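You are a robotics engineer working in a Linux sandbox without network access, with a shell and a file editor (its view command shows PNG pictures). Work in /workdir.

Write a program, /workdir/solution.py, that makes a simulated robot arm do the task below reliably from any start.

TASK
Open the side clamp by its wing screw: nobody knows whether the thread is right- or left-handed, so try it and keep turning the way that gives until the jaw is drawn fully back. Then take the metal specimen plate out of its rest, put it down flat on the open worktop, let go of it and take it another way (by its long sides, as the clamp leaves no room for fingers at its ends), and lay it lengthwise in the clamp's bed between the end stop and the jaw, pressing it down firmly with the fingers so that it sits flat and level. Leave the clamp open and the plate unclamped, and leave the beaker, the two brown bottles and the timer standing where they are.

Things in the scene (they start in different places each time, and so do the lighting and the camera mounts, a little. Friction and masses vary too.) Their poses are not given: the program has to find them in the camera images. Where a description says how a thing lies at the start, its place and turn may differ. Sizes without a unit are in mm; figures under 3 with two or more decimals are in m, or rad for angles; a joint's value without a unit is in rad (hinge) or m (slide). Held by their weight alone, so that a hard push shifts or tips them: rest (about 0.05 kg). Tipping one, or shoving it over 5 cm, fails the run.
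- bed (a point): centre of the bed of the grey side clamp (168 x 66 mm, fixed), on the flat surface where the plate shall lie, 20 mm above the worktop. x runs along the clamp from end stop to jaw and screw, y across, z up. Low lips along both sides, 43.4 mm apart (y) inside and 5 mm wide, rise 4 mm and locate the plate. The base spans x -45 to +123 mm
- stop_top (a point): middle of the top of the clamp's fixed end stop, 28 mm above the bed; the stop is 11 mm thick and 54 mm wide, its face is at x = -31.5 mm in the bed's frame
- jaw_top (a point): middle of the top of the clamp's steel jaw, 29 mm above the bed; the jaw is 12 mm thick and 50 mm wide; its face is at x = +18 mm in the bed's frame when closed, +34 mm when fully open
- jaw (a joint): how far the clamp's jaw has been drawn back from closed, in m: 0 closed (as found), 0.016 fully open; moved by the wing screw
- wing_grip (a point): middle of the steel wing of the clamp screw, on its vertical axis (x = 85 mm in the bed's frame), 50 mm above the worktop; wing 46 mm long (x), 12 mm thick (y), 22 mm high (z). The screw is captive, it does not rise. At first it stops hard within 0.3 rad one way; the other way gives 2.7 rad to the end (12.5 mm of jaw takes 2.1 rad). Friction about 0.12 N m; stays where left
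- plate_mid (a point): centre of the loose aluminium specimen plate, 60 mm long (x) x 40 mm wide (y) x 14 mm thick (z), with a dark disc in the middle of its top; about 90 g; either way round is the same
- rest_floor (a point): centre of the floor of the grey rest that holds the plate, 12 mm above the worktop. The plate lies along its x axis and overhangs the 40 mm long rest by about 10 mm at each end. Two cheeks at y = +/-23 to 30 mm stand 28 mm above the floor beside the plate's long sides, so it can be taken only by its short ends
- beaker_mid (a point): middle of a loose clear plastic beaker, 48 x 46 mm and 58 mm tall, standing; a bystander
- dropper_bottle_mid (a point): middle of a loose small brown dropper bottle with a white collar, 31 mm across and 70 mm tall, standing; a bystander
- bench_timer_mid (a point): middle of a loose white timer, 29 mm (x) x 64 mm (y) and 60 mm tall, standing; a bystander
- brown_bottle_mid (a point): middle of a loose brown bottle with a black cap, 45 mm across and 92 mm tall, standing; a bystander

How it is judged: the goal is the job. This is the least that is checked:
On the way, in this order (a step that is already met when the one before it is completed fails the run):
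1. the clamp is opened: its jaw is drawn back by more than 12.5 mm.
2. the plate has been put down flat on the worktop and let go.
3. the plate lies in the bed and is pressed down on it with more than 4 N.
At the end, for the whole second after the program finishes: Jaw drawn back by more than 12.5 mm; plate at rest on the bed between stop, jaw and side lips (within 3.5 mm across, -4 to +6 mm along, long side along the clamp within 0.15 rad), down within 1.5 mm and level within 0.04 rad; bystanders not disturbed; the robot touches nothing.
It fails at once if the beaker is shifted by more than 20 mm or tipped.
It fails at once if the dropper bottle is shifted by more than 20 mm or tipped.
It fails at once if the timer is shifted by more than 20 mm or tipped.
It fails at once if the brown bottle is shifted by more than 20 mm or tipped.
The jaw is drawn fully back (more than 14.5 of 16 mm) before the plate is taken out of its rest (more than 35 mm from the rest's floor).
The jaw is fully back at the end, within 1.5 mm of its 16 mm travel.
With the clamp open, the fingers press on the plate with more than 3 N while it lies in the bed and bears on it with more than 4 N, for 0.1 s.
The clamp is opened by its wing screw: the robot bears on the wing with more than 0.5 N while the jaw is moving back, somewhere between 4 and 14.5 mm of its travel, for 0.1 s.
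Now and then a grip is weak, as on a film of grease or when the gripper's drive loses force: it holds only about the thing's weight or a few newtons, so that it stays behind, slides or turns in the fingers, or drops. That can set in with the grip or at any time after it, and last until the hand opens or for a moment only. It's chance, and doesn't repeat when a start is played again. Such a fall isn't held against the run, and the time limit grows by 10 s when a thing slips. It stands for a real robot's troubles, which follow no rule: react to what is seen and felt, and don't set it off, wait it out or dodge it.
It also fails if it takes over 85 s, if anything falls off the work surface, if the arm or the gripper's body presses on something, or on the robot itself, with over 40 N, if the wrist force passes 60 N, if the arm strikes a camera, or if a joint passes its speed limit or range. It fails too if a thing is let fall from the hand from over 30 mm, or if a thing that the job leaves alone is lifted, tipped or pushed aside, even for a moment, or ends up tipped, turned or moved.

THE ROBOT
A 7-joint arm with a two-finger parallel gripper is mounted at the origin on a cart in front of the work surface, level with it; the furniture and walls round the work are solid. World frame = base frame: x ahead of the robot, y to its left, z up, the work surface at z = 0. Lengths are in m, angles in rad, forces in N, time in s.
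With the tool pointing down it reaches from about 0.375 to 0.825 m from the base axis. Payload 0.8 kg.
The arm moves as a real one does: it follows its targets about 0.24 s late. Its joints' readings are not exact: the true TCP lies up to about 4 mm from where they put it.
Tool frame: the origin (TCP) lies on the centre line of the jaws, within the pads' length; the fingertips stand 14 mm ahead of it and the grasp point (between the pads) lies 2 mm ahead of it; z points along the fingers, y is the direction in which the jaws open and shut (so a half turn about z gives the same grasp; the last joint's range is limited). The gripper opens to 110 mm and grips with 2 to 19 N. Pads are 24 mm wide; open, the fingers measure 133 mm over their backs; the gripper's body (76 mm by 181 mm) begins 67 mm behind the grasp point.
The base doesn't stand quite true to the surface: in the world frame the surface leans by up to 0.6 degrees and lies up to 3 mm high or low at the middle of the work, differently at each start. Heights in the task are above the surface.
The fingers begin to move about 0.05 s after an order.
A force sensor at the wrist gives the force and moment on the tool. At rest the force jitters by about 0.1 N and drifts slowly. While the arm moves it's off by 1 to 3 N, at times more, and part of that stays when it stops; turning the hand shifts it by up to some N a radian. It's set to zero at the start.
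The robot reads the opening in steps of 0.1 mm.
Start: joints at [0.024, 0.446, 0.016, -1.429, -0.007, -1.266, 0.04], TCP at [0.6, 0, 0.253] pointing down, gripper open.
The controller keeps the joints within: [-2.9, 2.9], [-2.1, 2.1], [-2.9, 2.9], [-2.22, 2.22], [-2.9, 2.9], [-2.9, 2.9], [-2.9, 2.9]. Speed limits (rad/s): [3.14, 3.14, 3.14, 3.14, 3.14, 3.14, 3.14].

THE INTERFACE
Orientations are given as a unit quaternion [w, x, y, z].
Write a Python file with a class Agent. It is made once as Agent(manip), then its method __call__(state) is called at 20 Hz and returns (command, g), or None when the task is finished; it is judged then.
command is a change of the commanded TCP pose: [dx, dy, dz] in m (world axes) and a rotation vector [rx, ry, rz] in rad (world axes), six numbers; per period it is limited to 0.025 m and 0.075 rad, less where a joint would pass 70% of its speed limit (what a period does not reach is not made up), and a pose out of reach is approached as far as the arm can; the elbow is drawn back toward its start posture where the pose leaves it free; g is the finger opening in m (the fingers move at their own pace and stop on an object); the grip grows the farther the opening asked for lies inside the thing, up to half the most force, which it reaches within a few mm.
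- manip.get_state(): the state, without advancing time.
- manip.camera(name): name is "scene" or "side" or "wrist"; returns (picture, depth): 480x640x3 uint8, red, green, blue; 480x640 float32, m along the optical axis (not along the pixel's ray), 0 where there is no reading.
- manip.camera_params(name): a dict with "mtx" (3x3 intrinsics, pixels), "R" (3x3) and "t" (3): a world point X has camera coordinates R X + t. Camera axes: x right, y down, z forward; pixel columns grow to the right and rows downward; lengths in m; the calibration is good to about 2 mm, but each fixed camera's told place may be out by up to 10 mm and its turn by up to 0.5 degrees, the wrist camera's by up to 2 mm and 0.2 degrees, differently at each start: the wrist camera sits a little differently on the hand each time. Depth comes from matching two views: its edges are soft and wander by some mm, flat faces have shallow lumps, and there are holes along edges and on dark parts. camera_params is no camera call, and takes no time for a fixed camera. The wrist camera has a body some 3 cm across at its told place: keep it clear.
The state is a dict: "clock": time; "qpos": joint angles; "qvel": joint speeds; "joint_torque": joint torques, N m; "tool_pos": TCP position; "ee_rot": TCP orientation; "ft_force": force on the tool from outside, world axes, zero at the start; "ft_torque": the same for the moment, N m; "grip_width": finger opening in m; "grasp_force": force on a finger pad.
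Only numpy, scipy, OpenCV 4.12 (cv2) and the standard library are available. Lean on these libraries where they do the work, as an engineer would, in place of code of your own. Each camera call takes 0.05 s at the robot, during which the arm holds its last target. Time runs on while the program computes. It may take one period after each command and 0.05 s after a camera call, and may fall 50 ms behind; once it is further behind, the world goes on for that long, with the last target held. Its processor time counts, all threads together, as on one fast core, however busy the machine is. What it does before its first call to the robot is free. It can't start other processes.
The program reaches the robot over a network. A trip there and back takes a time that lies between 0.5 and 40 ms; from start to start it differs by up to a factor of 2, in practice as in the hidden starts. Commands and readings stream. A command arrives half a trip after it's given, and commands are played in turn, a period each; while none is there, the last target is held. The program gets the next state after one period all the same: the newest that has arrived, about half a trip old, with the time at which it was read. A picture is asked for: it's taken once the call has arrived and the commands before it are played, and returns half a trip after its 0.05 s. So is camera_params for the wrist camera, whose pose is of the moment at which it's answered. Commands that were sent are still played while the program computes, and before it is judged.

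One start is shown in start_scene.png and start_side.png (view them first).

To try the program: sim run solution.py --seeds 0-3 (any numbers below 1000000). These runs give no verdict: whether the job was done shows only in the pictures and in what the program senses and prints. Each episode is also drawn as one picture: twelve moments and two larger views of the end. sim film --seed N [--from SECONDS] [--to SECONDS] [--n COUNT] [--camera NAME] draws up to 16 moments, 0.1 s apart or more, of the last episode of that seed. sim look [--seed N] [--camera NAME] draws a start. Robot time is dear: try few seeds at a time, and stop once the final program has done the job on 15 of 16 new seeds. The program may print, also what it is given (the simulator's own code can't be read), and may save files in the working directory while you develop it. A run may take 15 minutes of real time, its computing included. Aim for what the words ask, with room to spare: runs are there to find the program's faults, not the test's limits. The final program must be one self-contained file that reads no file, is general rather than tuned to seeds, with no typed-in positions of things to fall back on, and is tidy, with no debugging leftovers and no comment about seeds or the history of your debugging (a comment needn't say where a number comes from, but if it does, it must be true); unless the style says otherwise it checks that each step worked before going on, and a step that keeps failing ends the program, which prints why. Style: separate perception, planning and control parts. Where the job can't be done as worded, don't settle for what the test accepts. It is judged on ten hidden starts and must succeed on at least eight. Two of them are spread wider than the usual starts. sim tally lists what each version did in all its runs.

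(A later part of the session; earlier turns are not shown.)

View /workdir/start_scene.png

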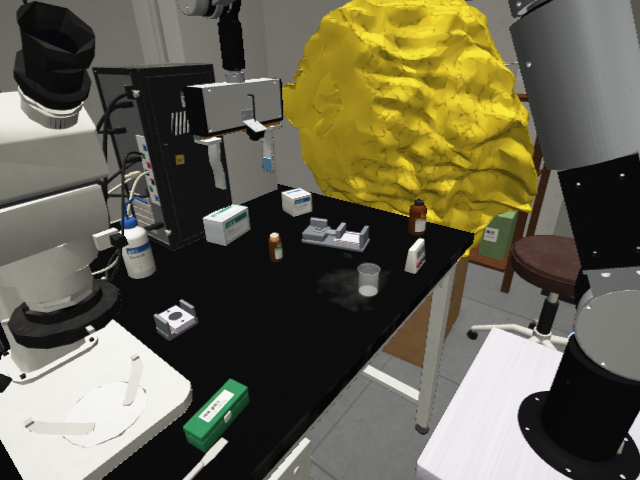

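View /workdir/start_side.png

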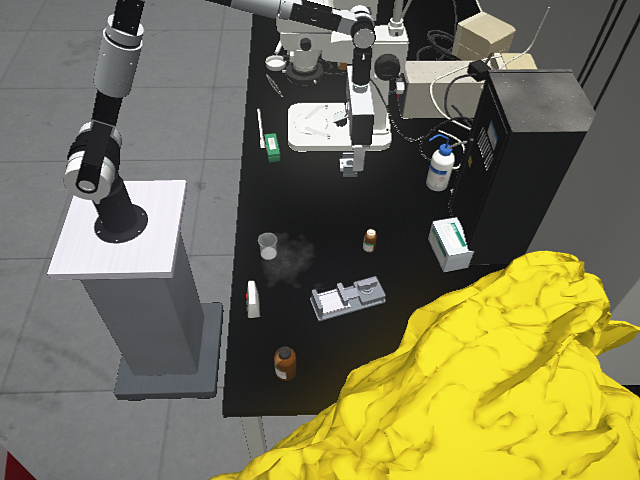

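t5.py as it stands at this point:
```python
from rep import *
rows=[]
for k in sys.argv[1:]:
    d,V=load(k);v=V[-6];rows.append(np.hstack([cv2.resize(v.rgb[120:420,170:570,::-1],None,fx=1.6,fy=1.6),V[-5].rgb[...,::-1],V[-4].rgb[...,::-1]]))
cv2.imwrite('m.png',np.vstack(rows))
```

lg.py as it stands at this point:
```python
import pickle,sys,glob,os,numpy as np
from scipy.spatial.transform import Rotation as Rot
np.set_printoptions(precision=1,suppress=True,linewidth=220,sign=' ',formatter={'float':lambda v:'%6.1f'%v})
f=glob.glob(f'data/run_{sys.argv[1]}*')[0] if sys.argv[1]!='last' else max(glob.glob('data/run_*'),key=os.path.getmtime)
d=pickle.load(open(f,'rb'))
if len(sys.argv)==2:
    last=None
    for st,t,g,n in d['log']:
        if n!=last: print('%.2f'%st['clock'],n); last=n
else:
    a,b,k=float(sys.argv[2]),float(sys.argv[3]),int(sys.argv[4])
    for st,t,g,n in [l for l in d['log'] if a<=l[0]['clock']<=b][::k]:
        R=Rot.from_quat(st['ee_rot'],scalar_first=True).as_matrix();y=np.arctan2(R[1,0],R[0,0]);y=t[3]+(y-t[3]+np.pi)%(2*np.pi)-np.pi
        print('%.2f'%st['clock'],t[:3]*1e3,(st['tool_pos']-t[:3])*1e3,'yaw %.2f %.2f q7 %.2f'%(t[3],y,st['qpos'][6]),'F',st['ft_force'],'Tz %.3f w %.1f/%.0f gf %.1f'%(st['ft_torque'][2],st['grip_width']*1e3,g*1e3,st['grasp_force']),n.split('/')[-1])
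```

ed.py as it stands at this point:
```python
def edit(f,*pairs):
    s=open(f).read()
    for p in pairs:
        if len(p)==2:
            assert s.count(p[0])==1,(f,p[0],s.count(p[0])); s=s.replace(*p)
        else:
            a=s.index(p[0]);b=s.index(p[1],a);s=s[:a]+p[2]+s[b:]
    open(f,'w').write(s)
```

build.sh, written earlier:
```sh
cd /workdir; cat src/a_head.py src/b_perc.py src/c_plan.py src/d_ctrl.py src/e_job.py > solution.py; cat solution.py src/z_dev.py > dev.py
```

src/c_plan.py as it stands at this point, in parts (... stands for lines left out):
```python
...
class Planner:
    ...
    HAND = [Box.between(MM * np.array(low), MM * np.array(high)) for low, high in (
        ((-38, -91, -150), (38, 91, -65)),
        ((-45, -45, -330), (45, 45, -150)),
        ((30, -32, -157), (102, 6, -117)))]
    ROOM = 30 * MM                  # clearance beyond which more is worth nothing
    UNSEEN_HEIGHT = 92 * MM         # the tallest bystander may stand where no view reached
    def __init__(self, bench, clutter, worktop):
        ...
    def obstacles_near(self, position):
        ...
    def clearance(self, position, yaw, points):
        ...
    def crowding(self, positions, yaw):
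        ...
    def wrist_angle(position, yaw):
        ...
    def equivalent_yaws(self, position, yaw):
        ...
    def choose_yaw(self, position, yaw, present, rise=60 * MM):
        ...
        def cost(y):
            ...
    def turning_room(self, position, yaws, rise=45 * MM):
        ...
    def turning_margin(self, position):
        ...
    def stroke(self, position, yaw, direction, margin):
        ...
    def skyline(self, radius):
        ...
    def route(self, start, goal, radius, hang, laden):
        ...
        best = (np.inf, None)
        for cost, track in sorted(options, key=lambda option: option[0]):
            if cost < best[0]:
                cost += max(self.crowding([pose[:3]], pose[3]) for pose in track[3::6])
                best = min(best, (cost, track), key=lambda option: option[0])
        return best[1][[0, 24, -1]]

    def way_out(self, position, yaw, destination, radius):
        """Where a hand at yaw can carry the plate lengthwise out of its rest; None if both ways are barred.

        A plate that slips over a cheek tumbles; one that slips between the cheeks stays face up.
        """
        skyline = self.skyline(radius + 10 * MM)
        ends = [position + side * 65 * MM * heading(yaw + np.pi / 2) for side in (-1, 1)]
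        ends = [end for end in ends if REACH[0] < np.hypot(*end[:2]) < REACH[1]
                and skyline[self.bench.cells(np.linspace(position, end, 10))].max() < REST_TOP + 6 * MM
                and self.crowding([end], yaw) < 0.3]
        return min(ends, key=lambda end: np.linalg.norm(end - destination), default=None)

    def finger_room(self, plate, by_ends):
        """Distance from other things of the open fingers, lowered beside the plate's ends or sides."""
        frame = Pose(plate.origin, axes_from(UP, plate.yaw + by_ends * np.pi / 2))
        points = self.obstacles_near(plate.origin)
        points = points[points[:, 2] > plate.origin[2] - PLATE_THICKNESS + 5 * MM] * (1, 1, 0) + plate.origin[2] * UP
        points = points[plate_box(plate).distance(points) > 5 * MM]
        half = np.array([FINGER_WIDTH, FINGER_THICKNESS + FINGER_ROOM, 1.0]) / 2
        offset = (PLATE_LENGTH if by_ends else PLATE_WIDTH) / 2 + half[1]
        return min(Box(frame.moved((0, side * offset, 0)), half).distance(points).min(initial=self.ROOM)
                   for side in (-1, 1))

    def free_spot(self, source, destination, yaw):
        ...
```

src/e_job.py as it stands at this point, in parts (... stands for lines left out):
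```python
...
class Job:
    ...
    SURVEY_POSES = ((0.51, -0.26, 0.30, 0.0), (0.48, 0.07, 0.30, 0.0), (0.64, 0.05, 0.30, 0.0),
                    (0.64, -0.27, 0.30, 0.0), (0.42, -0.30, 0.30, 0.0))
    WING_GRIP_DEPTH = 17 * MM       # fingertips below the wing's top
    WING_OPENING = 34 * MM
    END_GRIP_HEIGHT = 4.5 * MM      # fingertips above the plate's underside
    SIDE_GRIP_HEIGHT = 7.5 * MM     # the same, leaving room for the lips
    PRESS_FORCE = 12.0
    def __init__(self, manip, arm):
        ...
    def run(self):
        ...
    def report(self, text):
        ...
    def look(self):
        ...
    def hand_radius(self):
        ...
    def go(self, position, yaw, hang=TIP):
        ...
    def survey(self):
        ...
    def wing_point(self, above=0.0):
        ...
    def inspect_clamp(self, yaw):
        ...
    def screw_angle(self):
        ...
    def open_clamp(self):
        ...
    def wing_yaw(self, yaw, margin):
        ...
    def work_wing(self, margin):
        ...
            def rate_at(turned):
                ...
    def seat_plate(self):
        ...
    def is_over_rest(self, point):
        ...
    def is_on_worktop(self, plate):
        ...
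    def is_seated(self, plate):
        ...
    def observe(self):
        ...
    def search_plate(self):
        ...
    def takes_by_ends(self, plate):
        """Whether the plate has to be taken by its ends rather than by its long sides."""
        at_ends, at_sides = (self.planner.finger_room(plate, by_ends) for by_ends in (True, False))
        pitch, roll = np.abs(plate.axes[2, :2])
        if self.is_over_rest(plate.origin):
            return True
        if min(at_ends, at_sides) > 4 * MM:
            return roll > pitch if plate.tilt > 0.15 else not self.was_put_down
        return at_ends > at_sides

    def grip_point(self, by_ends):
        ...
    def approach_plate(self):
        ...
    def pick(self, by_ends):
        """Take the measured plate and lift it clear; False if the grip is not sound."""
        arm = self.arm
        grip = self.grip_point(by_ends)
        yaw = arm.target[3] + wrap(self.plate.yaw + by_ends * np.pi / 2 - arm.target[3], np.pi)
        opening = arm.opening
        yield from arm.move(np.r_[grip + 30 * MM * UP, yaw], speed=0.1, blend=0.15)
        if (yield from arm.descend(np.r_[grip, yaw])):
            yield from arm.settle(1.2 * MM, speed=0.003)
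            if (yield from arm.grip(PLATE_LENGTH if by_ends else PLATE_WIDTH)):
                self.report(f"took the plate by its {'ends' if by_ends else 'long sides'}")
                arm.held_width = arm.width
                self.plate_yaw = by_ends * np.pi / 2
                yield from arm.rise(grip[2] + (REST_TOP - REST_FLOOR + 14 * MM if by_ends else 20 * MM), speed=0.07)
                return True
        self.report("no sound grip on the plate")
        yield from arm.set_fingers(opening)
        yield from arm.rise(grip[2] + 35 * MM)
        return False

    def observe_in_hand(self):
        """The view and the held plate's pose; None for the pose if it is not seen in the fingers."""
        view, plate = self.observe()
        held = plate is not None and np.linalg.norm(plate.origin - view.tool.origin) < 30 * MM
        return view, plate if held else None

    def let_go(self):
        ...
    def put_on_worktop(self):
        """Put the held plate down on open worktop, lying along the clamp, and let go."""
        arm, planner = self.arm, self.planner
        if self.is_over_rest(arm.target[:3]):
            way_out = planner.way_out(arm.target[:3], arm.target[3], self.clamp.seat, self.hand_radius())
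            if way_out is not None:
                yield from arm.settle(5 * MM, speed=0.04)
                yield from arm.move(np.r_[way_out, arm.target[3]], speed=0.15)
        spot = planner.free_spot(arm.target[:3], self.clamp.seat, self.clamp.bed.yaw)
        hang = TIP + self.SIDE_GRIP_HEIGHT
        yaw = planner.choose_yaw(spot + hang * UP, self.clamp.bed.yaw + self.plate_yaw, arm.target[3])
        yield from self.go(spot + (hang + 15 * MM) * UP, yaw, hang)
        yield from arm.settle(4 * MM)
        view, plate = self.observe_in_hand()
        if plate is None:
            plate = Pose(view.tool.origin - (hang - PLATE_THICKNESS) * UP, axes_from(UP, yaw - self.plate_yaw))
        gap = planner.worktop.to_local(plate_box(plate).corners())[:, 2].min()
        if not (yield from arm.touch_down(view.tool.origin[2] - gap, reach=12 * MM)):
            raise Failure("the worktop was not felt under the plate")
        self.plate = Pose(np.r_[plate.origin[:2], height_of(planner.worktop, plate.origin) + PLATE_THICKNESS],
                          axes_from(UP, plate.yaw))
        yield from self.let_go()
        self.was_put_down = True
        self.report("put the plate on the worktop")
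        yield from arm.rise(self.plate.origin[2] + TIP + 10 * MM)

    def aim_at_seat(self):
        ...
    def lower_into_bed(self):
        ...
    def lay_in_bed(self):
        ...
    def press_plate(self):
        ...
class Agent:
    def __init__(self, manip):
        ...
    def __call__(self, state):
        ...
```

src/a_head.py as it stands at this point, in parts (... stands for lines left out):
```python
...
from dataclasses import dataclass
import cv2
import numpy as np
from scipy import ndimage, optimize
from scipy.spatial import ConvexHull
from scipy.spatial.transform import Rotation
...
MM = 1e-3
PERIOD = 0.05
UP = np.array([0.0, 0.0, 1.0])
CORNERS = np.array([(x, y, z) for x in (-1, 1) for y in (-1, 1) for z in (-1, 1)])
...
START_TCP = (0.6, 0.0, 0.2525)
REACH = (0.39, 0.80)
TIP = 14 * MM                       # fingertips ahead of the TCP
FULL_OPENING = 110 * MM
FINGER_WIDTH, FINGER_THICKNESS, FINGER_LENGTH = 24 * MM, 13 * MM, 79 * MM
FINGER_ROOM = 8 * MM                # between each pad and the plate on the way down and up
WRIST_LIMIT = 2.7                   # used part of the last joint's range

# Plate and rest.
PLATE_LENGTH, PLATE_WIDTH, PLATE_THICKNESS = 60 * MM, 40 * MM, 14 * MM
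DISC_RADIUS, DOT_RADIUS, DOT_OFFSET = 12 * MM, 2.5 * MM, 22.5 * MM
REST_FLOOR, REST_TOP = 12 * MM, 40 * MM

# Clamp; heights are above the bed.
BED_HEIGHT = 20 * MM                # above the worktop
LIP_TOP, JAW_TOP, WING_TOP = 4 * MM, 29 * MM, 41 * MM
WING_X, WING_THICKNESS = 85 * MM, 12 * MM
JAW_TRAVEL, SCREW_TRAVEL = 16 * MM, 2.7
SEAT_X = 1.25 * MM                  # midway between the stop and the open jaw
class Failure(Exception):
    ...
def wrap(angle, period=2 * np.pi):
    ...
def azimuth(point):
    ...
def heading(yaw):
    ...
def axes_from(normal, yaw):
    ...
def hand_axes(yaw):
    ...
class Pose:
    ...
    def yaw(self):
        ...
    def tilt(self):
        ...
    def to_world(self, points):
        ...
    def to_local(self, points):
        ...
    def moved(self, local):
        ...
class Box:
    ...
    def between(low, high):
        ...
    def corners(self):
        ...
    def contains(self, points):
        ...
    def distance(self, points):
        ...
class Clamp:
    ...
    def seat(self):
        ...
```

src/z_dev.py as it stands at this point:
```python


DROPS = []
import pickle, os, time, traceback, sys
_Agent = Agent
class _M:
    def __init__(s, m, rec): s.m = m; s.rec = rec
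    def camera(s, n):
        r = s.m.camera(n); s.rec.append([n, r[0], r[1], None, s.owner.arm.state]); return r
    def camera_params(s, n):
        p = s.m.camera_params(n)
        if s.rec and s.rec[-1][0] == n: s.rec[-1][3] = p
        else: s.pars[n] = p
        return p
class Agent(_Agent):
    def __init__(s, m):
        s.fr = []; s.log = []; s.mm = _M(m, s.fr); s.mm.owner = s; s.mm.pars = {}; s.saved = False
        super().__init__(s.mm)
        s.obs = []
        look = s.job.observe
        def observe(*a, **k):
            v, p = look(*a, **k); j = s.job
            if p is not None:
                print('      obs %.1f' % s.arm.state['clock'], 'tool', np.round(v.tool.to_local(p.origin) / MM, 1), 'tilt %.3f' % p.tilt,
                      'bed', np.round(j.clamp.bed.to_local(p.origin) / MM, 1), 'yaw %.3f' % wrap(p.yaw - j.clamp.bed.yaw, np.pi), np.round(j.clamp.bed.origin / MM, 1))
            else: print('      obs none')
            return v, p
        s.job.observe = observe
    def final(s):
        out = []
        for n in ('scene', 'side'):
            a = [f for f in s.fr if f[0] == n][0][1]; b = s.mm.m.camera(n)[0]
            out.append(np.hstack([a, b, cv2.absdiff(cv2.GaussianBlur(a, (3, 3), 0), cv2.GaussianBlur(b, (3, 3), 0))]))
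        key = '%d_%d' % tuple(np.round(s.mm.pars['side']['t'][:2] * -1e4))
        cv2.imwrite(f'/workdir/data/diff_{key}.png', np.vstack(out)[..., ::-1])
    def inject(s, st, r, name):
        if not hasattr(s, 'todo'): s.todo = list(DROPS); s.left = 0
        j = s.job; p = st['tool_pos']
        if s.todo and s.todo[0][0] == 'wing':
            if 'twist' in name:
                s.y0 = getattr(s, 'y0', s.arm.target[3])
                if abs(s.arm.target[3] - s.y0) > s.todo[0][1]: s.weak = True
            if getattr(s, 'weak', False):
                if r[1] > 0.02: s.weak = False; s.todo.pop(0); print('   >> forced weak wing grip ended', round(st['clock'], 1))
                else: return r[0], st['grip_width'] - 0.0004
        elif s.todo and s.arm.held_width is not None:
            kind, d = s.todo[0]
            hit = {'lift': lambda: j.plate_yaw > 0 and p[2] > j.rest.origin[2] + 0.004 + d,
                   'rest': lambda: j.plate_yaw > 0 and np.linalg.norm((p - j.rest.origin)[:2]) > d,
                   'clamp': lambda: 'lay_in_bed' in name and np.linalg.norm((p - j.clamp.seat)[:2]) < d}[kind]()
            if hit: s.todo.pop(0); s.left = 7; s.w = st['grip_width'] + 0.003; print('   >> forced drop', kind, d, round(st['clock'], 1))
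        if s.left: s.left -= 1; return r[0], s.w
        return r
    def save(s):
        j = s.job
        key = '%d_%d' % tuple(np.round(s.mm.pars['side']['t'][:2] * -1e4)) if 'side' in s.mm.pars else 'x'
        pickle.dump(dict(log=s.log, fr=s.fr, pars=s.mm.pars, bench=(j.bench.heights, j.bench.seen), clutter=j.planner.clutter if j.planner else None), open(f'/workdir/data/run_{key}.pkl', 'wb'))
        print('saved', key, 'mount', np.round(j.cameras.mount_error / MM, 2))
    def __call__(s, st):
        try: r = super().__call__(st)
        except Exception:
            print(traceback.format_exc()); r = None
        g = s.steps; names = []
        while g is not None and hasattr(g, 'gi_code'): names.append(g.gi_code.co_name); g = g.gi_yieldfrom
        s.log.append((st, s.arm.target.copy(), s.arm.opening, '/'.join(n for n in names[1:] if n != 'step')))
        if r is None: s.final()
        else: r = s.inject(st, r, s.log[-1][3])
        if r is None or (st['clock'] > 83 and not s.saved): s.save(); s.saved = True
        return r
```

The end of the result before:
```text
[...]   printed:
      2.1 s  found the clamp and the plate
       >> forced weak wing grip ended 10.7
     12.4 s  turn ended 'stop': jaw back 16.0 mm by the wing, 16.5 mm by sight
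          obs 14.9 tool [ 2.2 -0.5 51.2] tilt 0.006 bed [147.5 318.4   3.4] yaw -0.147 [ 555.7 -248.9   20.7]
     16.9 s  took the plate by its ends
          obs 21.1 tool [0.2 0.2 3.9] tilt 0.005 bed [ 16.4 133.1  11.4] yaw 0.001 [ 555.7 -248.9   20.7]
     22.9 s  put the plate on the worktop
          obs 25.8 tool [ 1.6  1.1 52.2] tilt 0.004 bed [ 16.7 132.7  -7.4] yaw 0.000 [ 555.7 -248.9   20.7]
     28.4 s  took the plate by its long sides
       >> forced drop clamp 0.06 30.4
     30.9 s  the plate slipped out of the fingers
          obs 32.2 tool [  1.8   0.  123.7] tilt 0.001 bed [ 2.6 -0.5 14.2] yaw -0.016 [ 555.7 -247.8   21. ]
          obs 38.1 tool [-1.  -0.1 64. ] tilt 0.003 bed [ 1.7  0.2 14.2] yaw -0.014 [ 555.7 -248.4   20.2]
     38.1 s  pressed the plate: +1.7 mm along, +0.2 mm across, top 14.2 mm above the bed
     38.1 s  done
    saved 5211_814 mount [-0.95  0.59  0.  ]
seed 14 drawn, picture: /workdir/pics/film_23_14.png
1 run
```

```bash
cd /workdir; python3 t5.py 5286; python3 lg.py 5286 16.4 18 1; python3 lg.py 5211 8.5 10.8 3;  sim film --seed 3 --from 17.0 --to 18.1 --n 12 --camera wrist
```

View /workdir/m.png

```text
16.44 [ 548.8   32.7   60.6] [  -3.9   -0.3  -23.7] yaw -1.91 -1.91 q7 2.01 F [  -0.6   -0.1   -1.5] Tz 0.005 w 59.9/45 gf 9.5 move
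16.49 [ 548.8   32.7   64.1] [  -3.0   -0.3  -23.1] yaw -1.91 -1.91 q7 2.01 F [  -0.2   -0.5   -1.8] Tz -0.002 w 59.9/45 gf 9.5 move
16.54 [ 548.8   32.7   66.7] [  -2.1   -0.2  -21.5] yaw -1.91 -1.91 q7 2.00 F [  -0.0   -0.6   -0.9] Tz -0.003 w 59.9/45 gf 9.5 move
16.59 [ 548.8   32.7   68.5] [  -1.4   -0.1  -19.2] yaw -1.91 -1.91 q7 2.00 F [  -0.2    0.1   -0.9] Tz -0.003 w 59.9/45 gf 9.5 move
16.64 [ 548.8   32.7   69.3] [  -1.0   -0.1  -16.1] yaw -1.91 -1.91 q7 2.00 F [  -0.6   -0.3   -0.6] Tz -0.003 w 59.9/45 gf 9.5 move
16.69 [ 548.8   32.7   69.3] [  -0.6   -0.1  -12.4] yaw -1.91 -1.91 q7 2.00 F [  -0.4   -1.0   -0.8] Tz -0.009 w 59.9/45 gf 9.5 move
16.74 [ 548.8   32.7   69.3] [  -0.4   -0.0   -9.1] yaw -1.91 -1.91 q7 2.00 F [   0.3   -0.8   -1.3] Tz -0.002 w 59.9/45 gf 9.5 rise
16.79 [ 548.8   32.7   69.3] [  -0.2   -0.0   -6.3] yaw -1.91 -1.91 q7 2.00 F [   0.1    0.1   -1.2] Tz 0.004 w 59.9/45 gf 9.5 settle
16.84 [ 550.0   32.3   69.3] [  -1.2    0.4   -4.1] yaw -1.91 -1.91 q7 2.00 F [   0.6    0.5   -1.6] Tz -0.002 w 59.9/45 gf 9.5 move
16.89 [ 552.3   31.4   69.3] [  -3.5    1.3   -2.6] yaw -1.91 -1.91 q7 2.00 F [  -0.5    0.2   -1.6] Tz 0.015 w 59.9/45 gf 9.5 move
16.94 [ 555.9   30.2   69.3] [  -7.0    2.5   -1.7] yaw -1.91 -1.91 q7 2.00 F [  -0.4    0.5   -1.1] Tz -0.014 w 59.9/45 gf 9.5 move
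16.99 [ 560.6   28.5   69.3] [ -11.7    4.2   -1.2] yaw -1.91 -1.91 q7 2.00 F [  -0.1   -0.3   -1.2] Tz 0.004 w 59.9/45 gf 9.5 move
17.04 [ 566.5   26.4   69.3] [ -17.3    6.2   -0.7] yaw -1.91 -1.91 q7 2.00 F [  -0.4   -0.1   -1.0] Tz -0.008 w 59.9/45 gf 9.5 move
17.09 [ 573.5   23.9   69.3] [ -23.2    8.8    0.3] yaw -1.91 -1.91 q7 2.00 F [  -0.4    0.4   -1.0] Tz 0.008 w 59.9/45 gf 9.5 move
17.14 [ 580.6   21.4   69.3] [ -28.0   11.5    1.7] yaw -1.91 -1.91 q7 2.00 F [  -0.3    0.7   -2.1] Tz -0.005 w 59.9/45 gf 9.5 move
17.19 [ 587.7   18.9   69.3] [ -31.8   13.3    2.5] yaw -1.91 -1.91 q7 2.00 F [   0.2    0.6   -1.2] Tz 0.004 w 59.9/45 gf 9.5 move
17.24 [ 594.3   16.5   69.3] [ -34.4   14.0    2.8] yaw -1.91 -1.91 q7 1.99 F [  -0.4   -0.7   -1.0] Tz -0.007 w 61.2/45 gf 0.0 move
17.29 [ 599.8   14.5   69.3] [ -34.8   13.7    2.7] yaw -1.91 -1.91 q7 1.99 F [   0.3   -0.3   -1.0] Tz -0.007 w 62.3/45 gf 0.0 move
17.34 [ 604.2   13.0   69.3] [ -33.5   12.1    2.4] yaw -1.91 -1.91 q7 1.99 F [  -0.5   -0.7   -0.6] Tz 0.007 w 62.7/45 gf 0.0 move
17.39 [ 607.3   11.9   69.3] [ -30.7   10.1    2.2] yaw -1.91 -1.92 q7 1.99 F [   0.1   -1.1   -0.7] Tz -0.005 w 62.8/45 gf 0.0 move
17.44 [ 609.3   11.2   69.3] [ -26.4    8.3    2.1] yaw -1.91 -1.92 q7 1.98 F [  -0.7   -0.4   -0.9] Tz 0.003 w 62.8/45 gf 0.0 move
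17.49 [ 610.0   10.9   69.3] [ -21.2    6.3    2.0] yaw -1.91 -1.92 q7 1.98 F [  -0.0   -0.1   -1.5] Tz -0.007 w 62.8/45 gf 0.0 move
17.54 [ 610.0   10.9   70.0] [ -15.7    4.3    1.3] yaw -1.91 -1.92 q7 1.98 F [  -0.6   -0.5   -0.5] Tz -0.008 w 62.8/45 gf 0.0 move
17.59 [ 610.0   10.9   70.6] [ -11.0    2.6    0.6] yaw -1.91 -1.92 q7 1.97 F [  -0.0    0.1   -0.5] Tz -0.002 w 61.2/45 gf 0.0 move
17.64 [ 610.0   10.9   71.3] [  -7.4    1.5   -0.3] yaw -1.91 -1.92 q7 1.97 F [   0.4   -0.4   -0.0] Tz -0.001 w 56.1/45 gf 0.0 move
17.69 [ 610.0   10.9   73.2] [  -4.8    0.8   -2.5] yaw -1.91 -1.92 q7 1.97 F [   0.7   -0.6    0.4] Tz 0.004 w 50.0/45 gf 0.0 move
17.74 [ 610.0   10.9   76.9] [  -3.1    0.5   -6.4] yaw -1.91 -1.91 q7 1.97 F [   0.3   -0.3   -0.1] Tz 0.010 w 46.8/45 gf 0.0 move
17.79 [ 610.0   10.9   82.5] [  -2.1    0.3  -11.9] yaw -1.91 -1.91 q7 1.97 F [   0.2    0.1   -0.1] Tz -0.001 w 45.6/45 gf 0.0 move
17.84 [ 610.0   10.9   90.0] [  -1.5    0.2  -19.0] yaw -1.91 -1.91 q7 1.97 F [  -0.4    0.2   -0.4] Tz 0.002 w 45.2/45 gf 0.0 move
17.89 [ 610.0   10.9   97.5] [  -1.2    0.1  -25.8] yaw -1.91 -1.91 q7 1.97 F [  -0.3   -0.1   -0.3] Tz 0.004 w 45.0/45 gf 0.0 move
17.94 [ 610.0   10.9  105.0] [  -1.2    0.1  -32.6] yaw -1.91 -1.91 q7 1.97 F [   0.0   -0.1   -0.6] Tz 0.001 w 45.0/45 gf 0.0 move
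17.99 [ 610.0   10.9  112.5] [  -1.6    0.0  -38.3] yaw -1.91 -1.91 q7 1.97 F [   0.4   -0.2   -1.0] Tz -0.004 w 45.0/45 gf 0.0 move
8.51 [ 636.5 -221.9   57.8] [  -0.3    0.4    0.1] yaw -0.96 -0.59 q7 0.22 F [   1.8    0.1    5.3] Tz 0.139 w 11.9/0 gf 9.5 twist
8.66 [ 636.5 -221.9   57.8] [  -0.2    0.5    0.1] yaw -1.14 -0.77 q7 0.38 F [   1.7    0.1    5.1] Tz 0.128 w 11.9/0 gf 9.5 twist
8.81 [ 636.5 -221.9   57.8] [  -0.2    0.5    0.1] yaw -1.32 -0.95 q7 0.54 F [   2.1   -0.1    6.1] Tz 0.128 w 11.9/0 gf 9.5 twist
8.96 [ 636.5 -221.9   57.8] [  -0.1    0.5    0.1] yaw -1.50 -1.13 q7 0.70 F [   1.7    0.4    5.8] Tz 0.118 w 11.9/0 gf 9.5 twist
9.11 [ 636.5 -221.9   57.8] [  -0.1    0.6    0.1] yaw -1.68 -1.31 q7 0.87 F [   1.1    0.8    4.0] Tz 0.116 w 11.9/0 gf 9.5 twist
9.26 [ 636.5 -221.9   57.8] [   0.0    0.6    0.1] yaw -1.86 -1.49 q7 1.03 F [   1.1    0.6    4.8] Tz 0.119 w 11.9/0 gf 9.5 twist
9.41 [ 636.6 -221.9   57.8] [   0.1    0.6    0.1] yaw -2.04 -1.67 q7 1.20 F [   1.8    0.3    4.8] Tz 0.107 w 11.9/0 gf 9.5 twist
9.56 [ 636.6 -221.9   57.8] [   0.1    0.6    0.2] yaw -2.15 -1.85 q7 1.37 F [   2.3    0.8    4.9] Tz 0.116 w 11.9/0 gf 9.5 twist
9.71 [ 636.6 -221.9   57.8] [   0.2    0.6    0.2] yaw -2.22 -2.01 q7 1.52 F [   2.6    1.0    4.9] Tz 0.125 w 11.9/0 gf 9.5 twist
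9.86 [ 636.7 -221.9   57.8] [   0.2    0.6    0.2] yaw -2.30 -2.13 q7 1.63 F [   2.4    0.4    4.3] Tz 0.121 w 11.9/0 gf 9.5 twist
10.01 [ 636.7 -221.9   57.8] [   0.2    0.6    0.2] yaw -2.37 -2.21 q7 1.72 F [   2.5   -0.2    3.7] Tz 0.127 w 11.9/0 gf 9.5 twist
10.16 [ 636.7 -221.9   57.8] [   0.2    0.5    0.2] yaw -2.45 -2.29 q7 1.80 F [   3.7    1.0    4.0] Tz 0.127 w 11.9/0 gf 9.5 twist
10.31 [ 636.8 -221.9   57.8] [   0.1    0.5    0.1] yaw -2.52 -2.37 q7 1.88 F [   3.7    1.3    5.8] Tz 0.140 w 11.9/0 gf 9.5 twist
10.46 [ 636.8 -221.9   57.8] [   0.0    0.4   -0.0] yaw -2.60 -2.44 q7 1.95 F [   1.7    0.8    7.2] Tz 0.329 w 13.1/0 gf 10.1 twist
10.61 [ 636.8 -221.9   57.8] [  -0.0    0.4   -0.3] yaw -2.48 -2.51 q7 2.03 F [   1.2    0.9   10.0] Tz 0.388 w 14.6/0 gf 11.0 move
10.76 [ 636.8 -221.9   57.8] [  -0.1    0.2   -0.3] yaw -2.44 -2.55 q7 2.07 F [  -2.8    2.4    8.2] Tz 0.364 w 15.4/34 gf 11.2 set_fingers
picture: /workdir/pics/part_1_3.png
```

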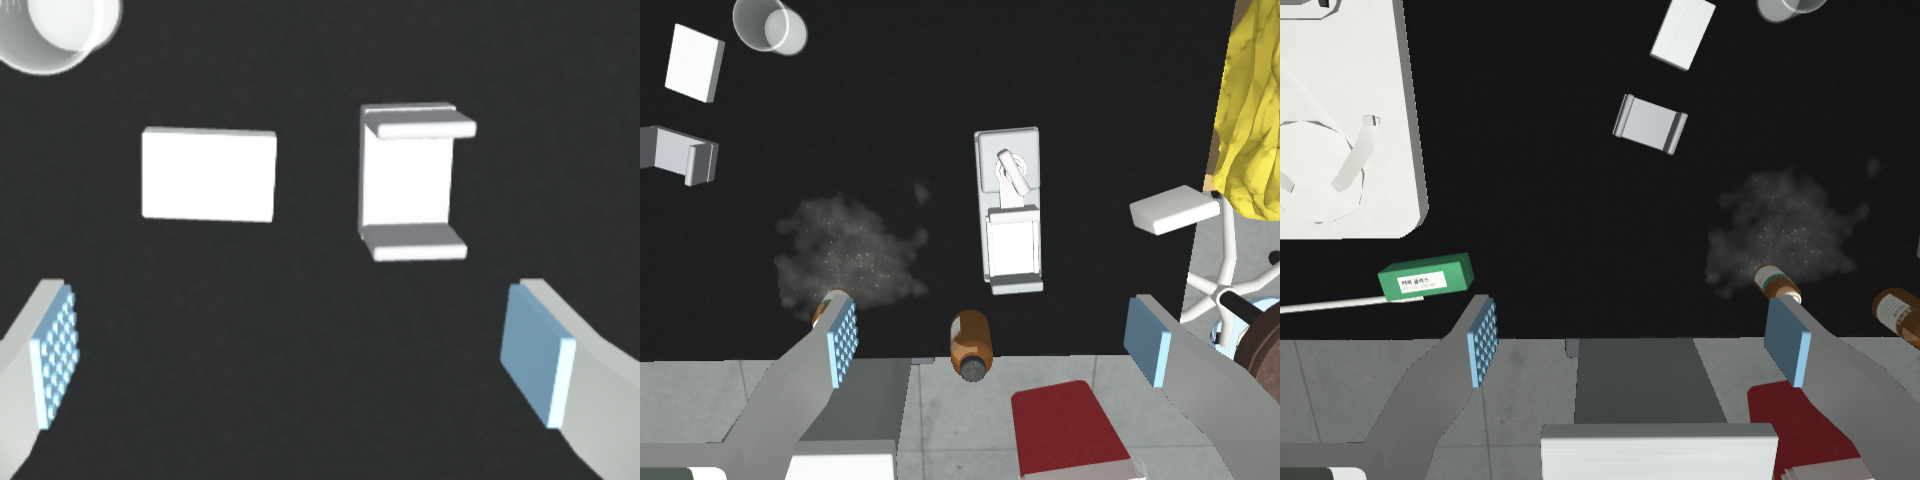

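```bash
cd /workdir; python3 - <<'E'
from ed import edit
edit('src/c_plan.py',("    def way_out(","    def finger_room(",'''    def way_out(self, position, yaw, destination):
        """Where a hand at yaw can slide the plate lengthwise out of its rest; None if both ways are barred."""
        bare = self.bench.bare()
        for distance in (85 * MM, 68 * MM):
            ends = []
            for direction in (yaw + np.pi / 2, yaw - np.pi / 2):
                frame = Pose(position, axes_from(UP, direction))
                swept = np.mgrid[40 * MM:distance + 54 * MM:3 * MM, -30 * MM:31 * MM:3 * MM, 0:1].reshape(3, -1).T
                end = frame.to_world((distance, 0, 0))
                if (bare[self.bench.cells(frame.to_world(swept))].all() and REACH[0] < np.hypot(*end[:2]) < REACH[1]
                        and self.crowding([(position + end) / 2, end], yaw) < 0.4):
                    ends.append(end)
            if ends:
                return min(ends, key=lambda end: np.linalg.norm(end - destination))
        return None

'''))
edit('src/e_job.py',
("        if self.is_over_rest(arm.target[:3]):","        spot = planner.free_spot(",""),
("                yield from arm.rise(grip[2] + (REST_TOP","                return True","                yield from self.lift_clear()\n"),
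("    def observe_in_hand(",'''    def lift_clear(self):
        """Free the gripped plate. It leaves the rest low and lengthwise, as a fall onto the rest would tumble it."""
        arm = self.arm
        grip, yaw = arm.target[:3], arm.target[3]
        if not self.is_over_rest(grip):
            yield from arm.rise(grip[2] + 16 * MM, speed=0.07)
            return
        lies_in_rest = self.plate.tilt < 0.06 and abs(wrap(self.plate.yaw - self.rest.yaw, np.pi)) < 0.1
        way_out = self.planner.way_out(grip + 9 * MM * UP, yaw, self.clamp.seat) if lies_in_rest else None
        if way_out is None:
            yield from arm.rise(grip[2] + CHEEK_HEIGHT + 14 * MM, speed=0.07)
            return
        yield from arm.rise(way_out[2], speed=0.04)
        yield from arm.settle(1.8 * MM, speed=0.02)
        yield from arm.move(np.r_[way_out, yaw], speed=0.09)
        yield from arm.settle(6 * MM, speed=0.06)

    def observe_in_hand('''))
edit('src/a_head.py',("REST_FLOOR, REST_TOP = 12 * MM, 40 * MM","CHEEK_HEIGHT = 28 * MM              # above the rest's floor"))
edit('src/z_dev.py',("st['grip_width'] - 0.0004","st['grip_width'] + 0.0002"))
E
sh build.sh; rm -f data/run_* data/diff_*
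i=0; for D in "[('rest',.012),('clamp',.085)]" "[('rest',.024),('clamp',.072)]" "[('wing',1.2)]"; do i=$((i+1)); sed "s/^DROPS = .*/DROPS = $D/" dev.py > drop$i.py; done
sim run drop1.py --seeds 3; sim run drop2.py --seeds 10; sim run drop3.py --seeds 28
```

```text
seed 3: ran (65.73 s, 1.67 s of it while the program computed)
  peaks (forces smoothed over 0.04 s; joint_speed as a share of its limit): {'wrist_N': 12.18, 'joint_speed': 0.43}
  printed:
      1.9 s  found the clamp and the plate
     11.5 s  turn ended 'stop': jaw back 16.0 mm by the wing, 17.0 mm by sight
          obs 14.0 tool [ 1.5 -1.3 50.1] tilt 0.005 bed [125.3 331.5   3.3] yaw -0.418 [ 449.4 -307.4   15.7]
     15.8 s  took the plate by its ends
       >> forced drop rest 0.012 17.1
     17.6 s  the plate slipped out of the fingers
          obs 19.5 tool [  2.6   7.2 148.9] tilt 0.007 bed [174.2 307.1  -8.6] yaw -0.418 [ 449.4 -307.4   15.7]
          obs 21.9 tool [ 4.1 -0.8 50.9] tilt 0.007 bed [176.1 306.3  -8. ] yaw -0.419 [ 449.4 -307.4   15.7]
     24.6 s  took the plate by its long sides
          obs 28.0 tool [-0.2  0.2  7.4] tilt 0.008 bed [ 65.  136.8   8.4] yaw 0.001 [ 449.4 -307.4   15.7]
     29.6 s  put the plate on the worktop
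          obs 30.9 tool [ 0.  -0.2 51.1] tilt 0.012 bed [ 64.9 136.9  -7. ] yaw 0.000 [ 449.4 -307.4   15.7]
     32.7 s  took the plate by its long sides
       >> forced drop clamp 0.085 34.7
     35.2 s  the plate slipped out of the fingers
          obs 36.6 tool [ -0.6 -53.6 144.6] tilt 0.256 bed [-1.4 55.5 -1.5] yaw 0.001 [ 449.4 -307.4   15.7]
          obs 39.2 tool [-0.2 -0.  55.2] tilt 0.260 bed [-1.6 53.9 -2.7] yaw -0.002 [ 449.4 -307.4   15.7]
     41.1 s  took the plate by its ends
          obs 44.1 tool [-1.3  0.3  7.8] tilt 0.259 bed [ 40.4 128.1   7.6] yaw -0.003 [ 449.4 -307.4   15.7]
     45.7 s  put the plate on the worktop
          obs 48.4 tool [ 2.4  3.3 52.5] tilt 0.010 bed [ 41.5 125.3  -6.9] yaw 0.002 [ 449.4 -307.4   15.7]
     51.3 s  took the plate by its long sides
          obs 54.0 tool [-0.4  0.2  7.5] tilt 0.010 bed [ 0.5  0.5 61.7] yaw -0.000 [ 450.1 -307.2   15. ]
          obs 55.4 tool [-0.4  0.2  7.6] tilt 0.010 bed [ 1.4  0.2 47.2] yaw -0.000 [ 450.3 -307.1   15. ]
          obs 57.1 tool [-0.5  0.2  7.6] tilt 0.010 bed [ 1.9  0.4 21.9] yaw -0.000 [ 449.7 -307.5   15.2]
     59.1 s  laid the plate in the bed
          obs 59.8 tool [ 0.2  0.9 26.9] tilt 0.013 bed [ 1.3 -0.2 14.1] yaw 0.001 [ 449.9 -307.5   15.5]
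          obs 64.1 tool [-0.7 -1.2 63.3] tilt 0.011 bed [-0.1  0.3 14.1] yaw 0.013 [ 450.1 -306.8   15.4]
     64.1 s  pressed the plate: -0.1 mm along, +0.3 mm across, top 14.1 mm above the bed
     64.1 s  done
    saved 5286_559 mount [-0.45  0.27  0.  ]
seed 3 drawn, picture: /workdir/pics/film_24_3.png
1 run
seed 10: ran (49.32 s, 1.23 s of it while the program computed)
  peaks (forces smoothed over 0.04 s; joint_speed as a share of its limit): {'wrist_N': 16.21, 'joint_speed': 0.4}
  printed:
      2.1 s  found the clamp and the plate
     12.4 s  turn ended 'stop': jaw back 16.0 mm by the wing, 16.6 mm by sight
          obs 15.2 tool [-0.3  0.1 49.4] tilt 0.016 bed [ 135.7 -397.4    4.9] yaw 0.807 [492.7  79.6  21.2]
     17.1 s  took the plate by its ends
       >> forced drop rest 0.024 18.8
     19.3 s  the plate slipped out of the fingers
          obs 21.2 tool [  1.8 -24.1 148. ] tilt 0.023 bed [ 169.7 -360.1   -6.4] yaw 0.814 [492.7  79.6  21.2]
          obs 23.6 tool [ 1.7  2.4 49.8] tilt 0.020 bed [ 171.6 -360.5   -5.8] yaw 0.810 [492.7  79.6  21.2]
     26.1 s  took the plate by its long sides
          obs 29.9 tool [-0.2  0.1  7.8] tilt 0.019 bed [  52.5 -127.7   11.1] yaw 0.001 [492.7  79.6  21.2]
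     31.7 s  put the plate on the worktop
          obs 32.9 tool [-0.1 -0.4 51. ] tilt 0.018 bed [  52.7 -127.3   -6.3] yaw -0.000 [492.7  79.6  21.2]
     34.8 s  took the plate by its long sides
       >> forced drop clamp 0.072 36.7
     37.2 s  the plate slipped out of the fingers
          obs none
          obs none
          obs none
          obs none
          obs none
          obs none
     47.5 s  stopped: the plate is not to be seen face up
    saved 5020_385 mount [-1.32 -0.97  0.  ]
seed 10 drawn, picture: /workdir/pics/film_25_10.png
1 run
seed 28: ran (52.04 s, 1.42 s of it while the program computed)
  peaks (forces smoothed over 0.04 s; joint_speed as a share of its limit): {'wrist_N': 14.38, 'joint_speed': 0.43}
  printed:
      2.0 s  found the clamp and the plate
       >> forced weak wing grip ended 10.1
     11.8 s  turn ended 'weak': jaw back 11.5 mm by the wing, 11.5 mm by sight
     19.8 s  turn ended 'stop': jaw back 16.0 mm by the wing, 16.5 mm by sight
          obs 23.1 tool [-0.2 -0.2 48.3] tilt 0.006 bed [ 119.6 -560.6    4.6] yaw 1.234 [603.7 176.8  21.4]
     24.9 s  took the plate by its ends
          obs 30.3 tool [0.5 0.3 3.6] tilt 0.005 bed [  41.7 -133.8   13.5] yaw -0.001 [603.7 176.8  21.4]
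     32.0 s  put the plate on the worktop
          obs 34.8 tool [ 2.8 -1.2 51.9] tilt 0.004 bed [  42.4 -133.8   -6.4] yaw 0.001 [603.7 176.8  21.4]
     37.6 s  took the plate by its long sides
          obs 40.7 tool [0.2 0.3 7.2] tilt 0.004 bed [ 0.6  0.3 61.9] yaw -0.000 [604.1 176.1  20.7]
          obs 42.0 tool [0.2 0.3 7.2] tilt 0.003 bed [ 1.5  0.1 47.4] yaw 0.000 [604.  176.2  20.7]
          obs 43.9 tool [0.2 0.3 7.2] tilt 0.005 bed [ 1.6 -0.1 22. ] yaw -0.001 [603.7 176.4  20.9]
     45.7 s  laid the plate in the bed
          obs 46.5 tool [ 0.8 -0.2 26.8] tilt 0.003 bed [ 1.3  0.1 14.1] yaw -0.000 [603.9 176.4  21.2]
          obs 50.5 tool [-1.4 -2.2 63.1] tilt 0.003 bed [-0.1  1.7 14.1] yaw -0.002 [603.8 176.3  21.2]
     50.5 s  pressed the plate: -0.1 mm along, +1.7 mm across, top 14.1 mm above the bed
     50.5 s  done
    saved 5076_444 mount [ 0.23 -0.69  0.  ]
seed 28 drawn, picture: /workdir/pics/film_26_28.png
1 run
```

```bash
cd /workdir; python3 t5.py 5020; python3 lg.py 5076 24.9 27.4 2;  python3 lg.py 5020 35.9 37.3 2
```

View /workdir/m.png

View /workdir/data/diff_5076_444.png

```text
24.93 [ 486.5 -384.2   31.3] [   0.1   -0.1   -1.7] yaw -0.75 -0.75 q7 0.09 F [  -1.1    1.2    6.6] Tz -0.000 w 59.9/45 gf 9.5 move
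25.02 [ 486.5 -384.2   34.8] [   0.2   -0.3   -5.2] yaw -0.75 -0.75 q7 0.09 F [  -1.7    1.7    9.1] Tz -0.004 w 59.9/45 gf 9.5 move
25.12 [ 486.5 -384.2   37.8] [   0.3   -0.3   -8.2] yaw -0.75 -0.75 q7 0.09 F [  -1.1    0.6    5.5] Tz 0.002 w 59.9/45 gf 9.5 move
25.23 [ 486.5 -384.2   38.8] [  -0.3    0.2   -9.1] yaw -0.75 -0.75 q7 0.09 F [   0.6   -0.4   -1.2] Tz 0.001 w 59.9/45 gf 9.5 move
25.32 [ 486.5 -384.2   38.8] [  -1.0    1.0   -7.1] yaw -0.75 -0.75 q7 0.09 F [   0.4   -0.2   -0.8] Tz 0.001 w 59.9/45 gf 9.5 settle
25.43 [ 486.5 -384.2   38.8] [  -1.0    0.8   -4.1] yaw -0.75 -0.75 q7 0.09 F [  -0.2   -0.4   -1.4] Tz -0.016 w 59.9/45 gf 9.5 settle
25.52 [ 487.0 -383.7   38.8] [  -1.4    0.1   -2.2] yaw -0.75 -0.75 q7 0.09 F [   0.1   -0.4   -1.0] Tz -0.004 w 59.9/45 gf 9.5 move
25.62 [ 489.6 -381.0   38.8] [  -3.9   -2.7   -1.3] yaw -0.75 -0.75 q7 0.10 F [   0.0   -0.4   -1.2] Tz -0.004 w 59.9/45 gf 9.5 move
25.73 [ 494.2 -376.0   38.8] [  -8.2   -7.4   -0.9] yaw -0.75 -0.75 q7 0.10 F [  -0.1   -0.2   -1.1] Tz -0.009 w 59.9/45 gf 9.5 move
25.82 [ 500.3 -369.5   38.8] [ -13.9  -13.5   -0.8] yaw -0.75 -0.76 q7 0.10 F [  -0.4   -0.3   -1.1] Tz 0.004 w 59.9/45 gf 9.5 move
25.93 [ 506.5 -362.9   38.8] [ -18.4  -17.8   -0.8] yaw -0.75 -0.76 q7 0.11 F [  -1.1   -0.7   -0.4] Tz -0.005 w 59.9/45 gf 9.5 move
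26.02 [ 512.6 -356.3   38.8] [ -20.3  -18.7   -0.8] yaw -0.75 -0.76 q7 0.12 F [   0.4    0.0   -1.3] Tz -0.006 w 59.9/45 gf 9.5 move
26.12 [ 518.8 -349.8   38.8] [ -19.6  -19.0    0.2] yaw -0.75 -0.76 q7 0.13 F [  -0.6    0.3   -1.8] Tz -0.004 w 59.9/45 gf 9.5 move
26.23 [ 524.9 -343.2   38.8] [ -18.3  -19.3    1.6] yaw -0.75 -0.75 q7 0.15 F [  -0.8   -2.1   -1.6] Tz 0.001 w 59.9/45 gf 9.5 move
26.32 [ 531.1 -336.6   38.8] [ -17.6  -19.4    2.2] yaw -0.75 -0.75 q7 0.16 F [   0.3   -0.2   -1.4] Tz -0.001 w 59.9/45 gf 9.5 move
26.43 [ 537.2 -330.1   38.8] [ -17.6  -19.2    1.5] yaw -0.75 -0.75 q7 0.18 F [   0.1   -1.1   -1.4] Tz -0.001 w 59.9/45 gf 9.5 move
26.52 [ 541.7 -325.3   38.8] [ -16.1  -17.3    0.8] yaw -0.75 -0.75 q7 0.20 F [  -1.3   -0.9   -1.2] Tz 0.001 w 59.9/45 gf 9.5 move
26.62 [ 544.1 -322.7   38.8] [ -12.5  -13.5    0.3] yaw -0.75 -0.75 q7 0.21 F [  -0.4   -0.3   -1.2] Tz -0.003 w 59.9/45 gf 9.5 move
26.73 [ 544.6 -322.2   38.8] [  -7.6   -8.1    0.1] yaw -0.75 -0.75 q7 0.22 F [   0.5   -0.1   -0.3] Tz -0.001 w 59.9/45 gf 9.5 settle
26.82 [ 544.6 -322.2   40.6] [  -3.6   -3.9   -1.8] yaw -0.75 -0.75 q7 0.23 F [  -0.8    0.5   -1.0] Tz -0.005 w 59.9/45 gf 9.5 move
26.93 [ 544.6 -322.2   50.0] [  -1.5   -1.6  -11.2] yaw -0.75 -0.75 q7 0.24 F [  -0.2   -0.4   -1.0] Tz -0.004 w 59.9/45 gf 9.5 move
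27.02 [ 544.6 -322.2   60.1] [  -1.0   -0.6  -21.0] yaw -0.75 -0.75 q7 0.24 F [   0.2   -0.1   -1.3] Tz -0.004 w 59.9/45 gf 9.5 move
27.12 [ 544.6 -322.2   62.6] [  -1.7    0.2  -21.5] yaw -0.75 -0.75 q7 0.24 F [  -0.5   -0.9   -2.2] Tz -0.002 w 59.9/45 gf 9.5 move
27.23 [ 544.6 -322.2   62.6] [  -1.1    0.3  -13.7] yaw -0.75 -0.75 q7 0.24 F [   0.4   -1.0   -0.8] Tz -0.005 w 59.9/45 gf 9.5 rise
27.32 [ 544.8 -320.8   62.6] [  -0.0   -1.4   -6.0] yaw -0.76 -0.75 q7 0.25 F [   0.1   -0.5   -0.1] Tz -0.005 w 59.9/45 gf 9.5 move
35.92 [ 503.6  -56.3   86.0] [   1.0   -1.0   -6.8] yaw -0.31 -0.31 q7 0.19 F [   0.3   -0.9   -1.1] Tz 0.003 w 39.9/25 gf 9.5 move
36.02 [ 503.1  -49.5   86.0] [   1.1   -8.2   -2.7] yaw -0.31 -0.31 q7 0.20 F [   0.1   -0.2   -1.0] Tz 0.005 w 39.9/25 gf 9.5 move
36.12 [ 502.2  -37.1   86.0] [   1.4  -20.0   -1.4] yaw -0.31 -0.31 q7 0.20 F [  -0.1   -0.6   -0.6] Tz 0.005 w 39.9/25 gf 9.5 move
36.23 [ 501.0  -19.3   86.0] [   3.0  -34.9   -0.5] yaw -0.31 -0.31 q7 0.21 F [  -0.5   -0.3   -0.8] Tz 0.004 w 39.9/25 gf 9.5 move
36.33 [ 499.5    2.6   86.4] [   5.6  -49.9    0.5] yaw -0.31 -0.31 q7 0.22 F [   0.1   -0.7   -0.5] Tz 0.004 w 39.9/25 gf 9.5 move
36.42 [ 497.9   24.6   87.0] [   7.3  -60.1    0.9] yaw -0.31 -0.32 q7 0.25 F [   1.4   -0.8   -1.7] Tz 0.010 w 39.9/25 gf 9.5 move
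36.52 [ 496.5   45.8   87.9] [   7.0  -65.1    0.1] yaw -0.31 -0.32 q7 0.28 F [   0.1   -0.6   -0.5] Tz 0.008 w 39.9/25 gf 9.5 move
36.62 [ 495.3   62.2   88.7] [   6.9  -61.4   -0.4] yaw -0.31 -0.32 q7 0.32 F [   1.9   -0.8   -0.9] Tz 0.010 w 39.9/25 gf 9.5 move
36.73 [ 494.6   73.0   89.3] [   6.5  -51.2   -0.4] yaw -0.31 -0.32 q7 0.37 F [  -0.8   -0.6   -0.5] Tz 0.006 w 39.9/25 gf 9.5 move
36.83 [ 494.2   78.5   89.6] [   6.1  -37.1    0.2] yaw -0.31 -0.31 q7 0.41 F [   0.0   -0.3   -0.5] Tz 0.010 w 42.2/25 gf 0.0 move
36.92 [ 494.1   79.1   89.7] [   4.5  -22.2    0.7] yaw -0.31 -0.31 q7 0.44 F [  -0.7    0.3   -0.1] Tz 0.007 w 42.9/25 gf 0.0 settle
37.02 [ 494.1   79.1   89.7] [   2.9  -11.0    0.8] yaw -0.31 -0.31 q7 0.46 F [   0.8   -0.7   -0.4] Tz 0.006 w 42.9/25 gf 0.0 settle
37.12 [ 494.1   79.1   89.7] [   1.8   -4.8    0.7] yaw -0.31 -0.31 q7 0.47 F [  -0.2   -0.4    0.2] Tz 0.010 w 41.9/25 gf 0.0 settle
37.23 [ 494.1   79.1   91.5] [   1.3   -2.2   -1.2] yaw -0.31 -0.31 q7 0.48 F [   0.0    0.1    0.3] Tz 0.006 w 31.0/25 gf 0.0 move
```

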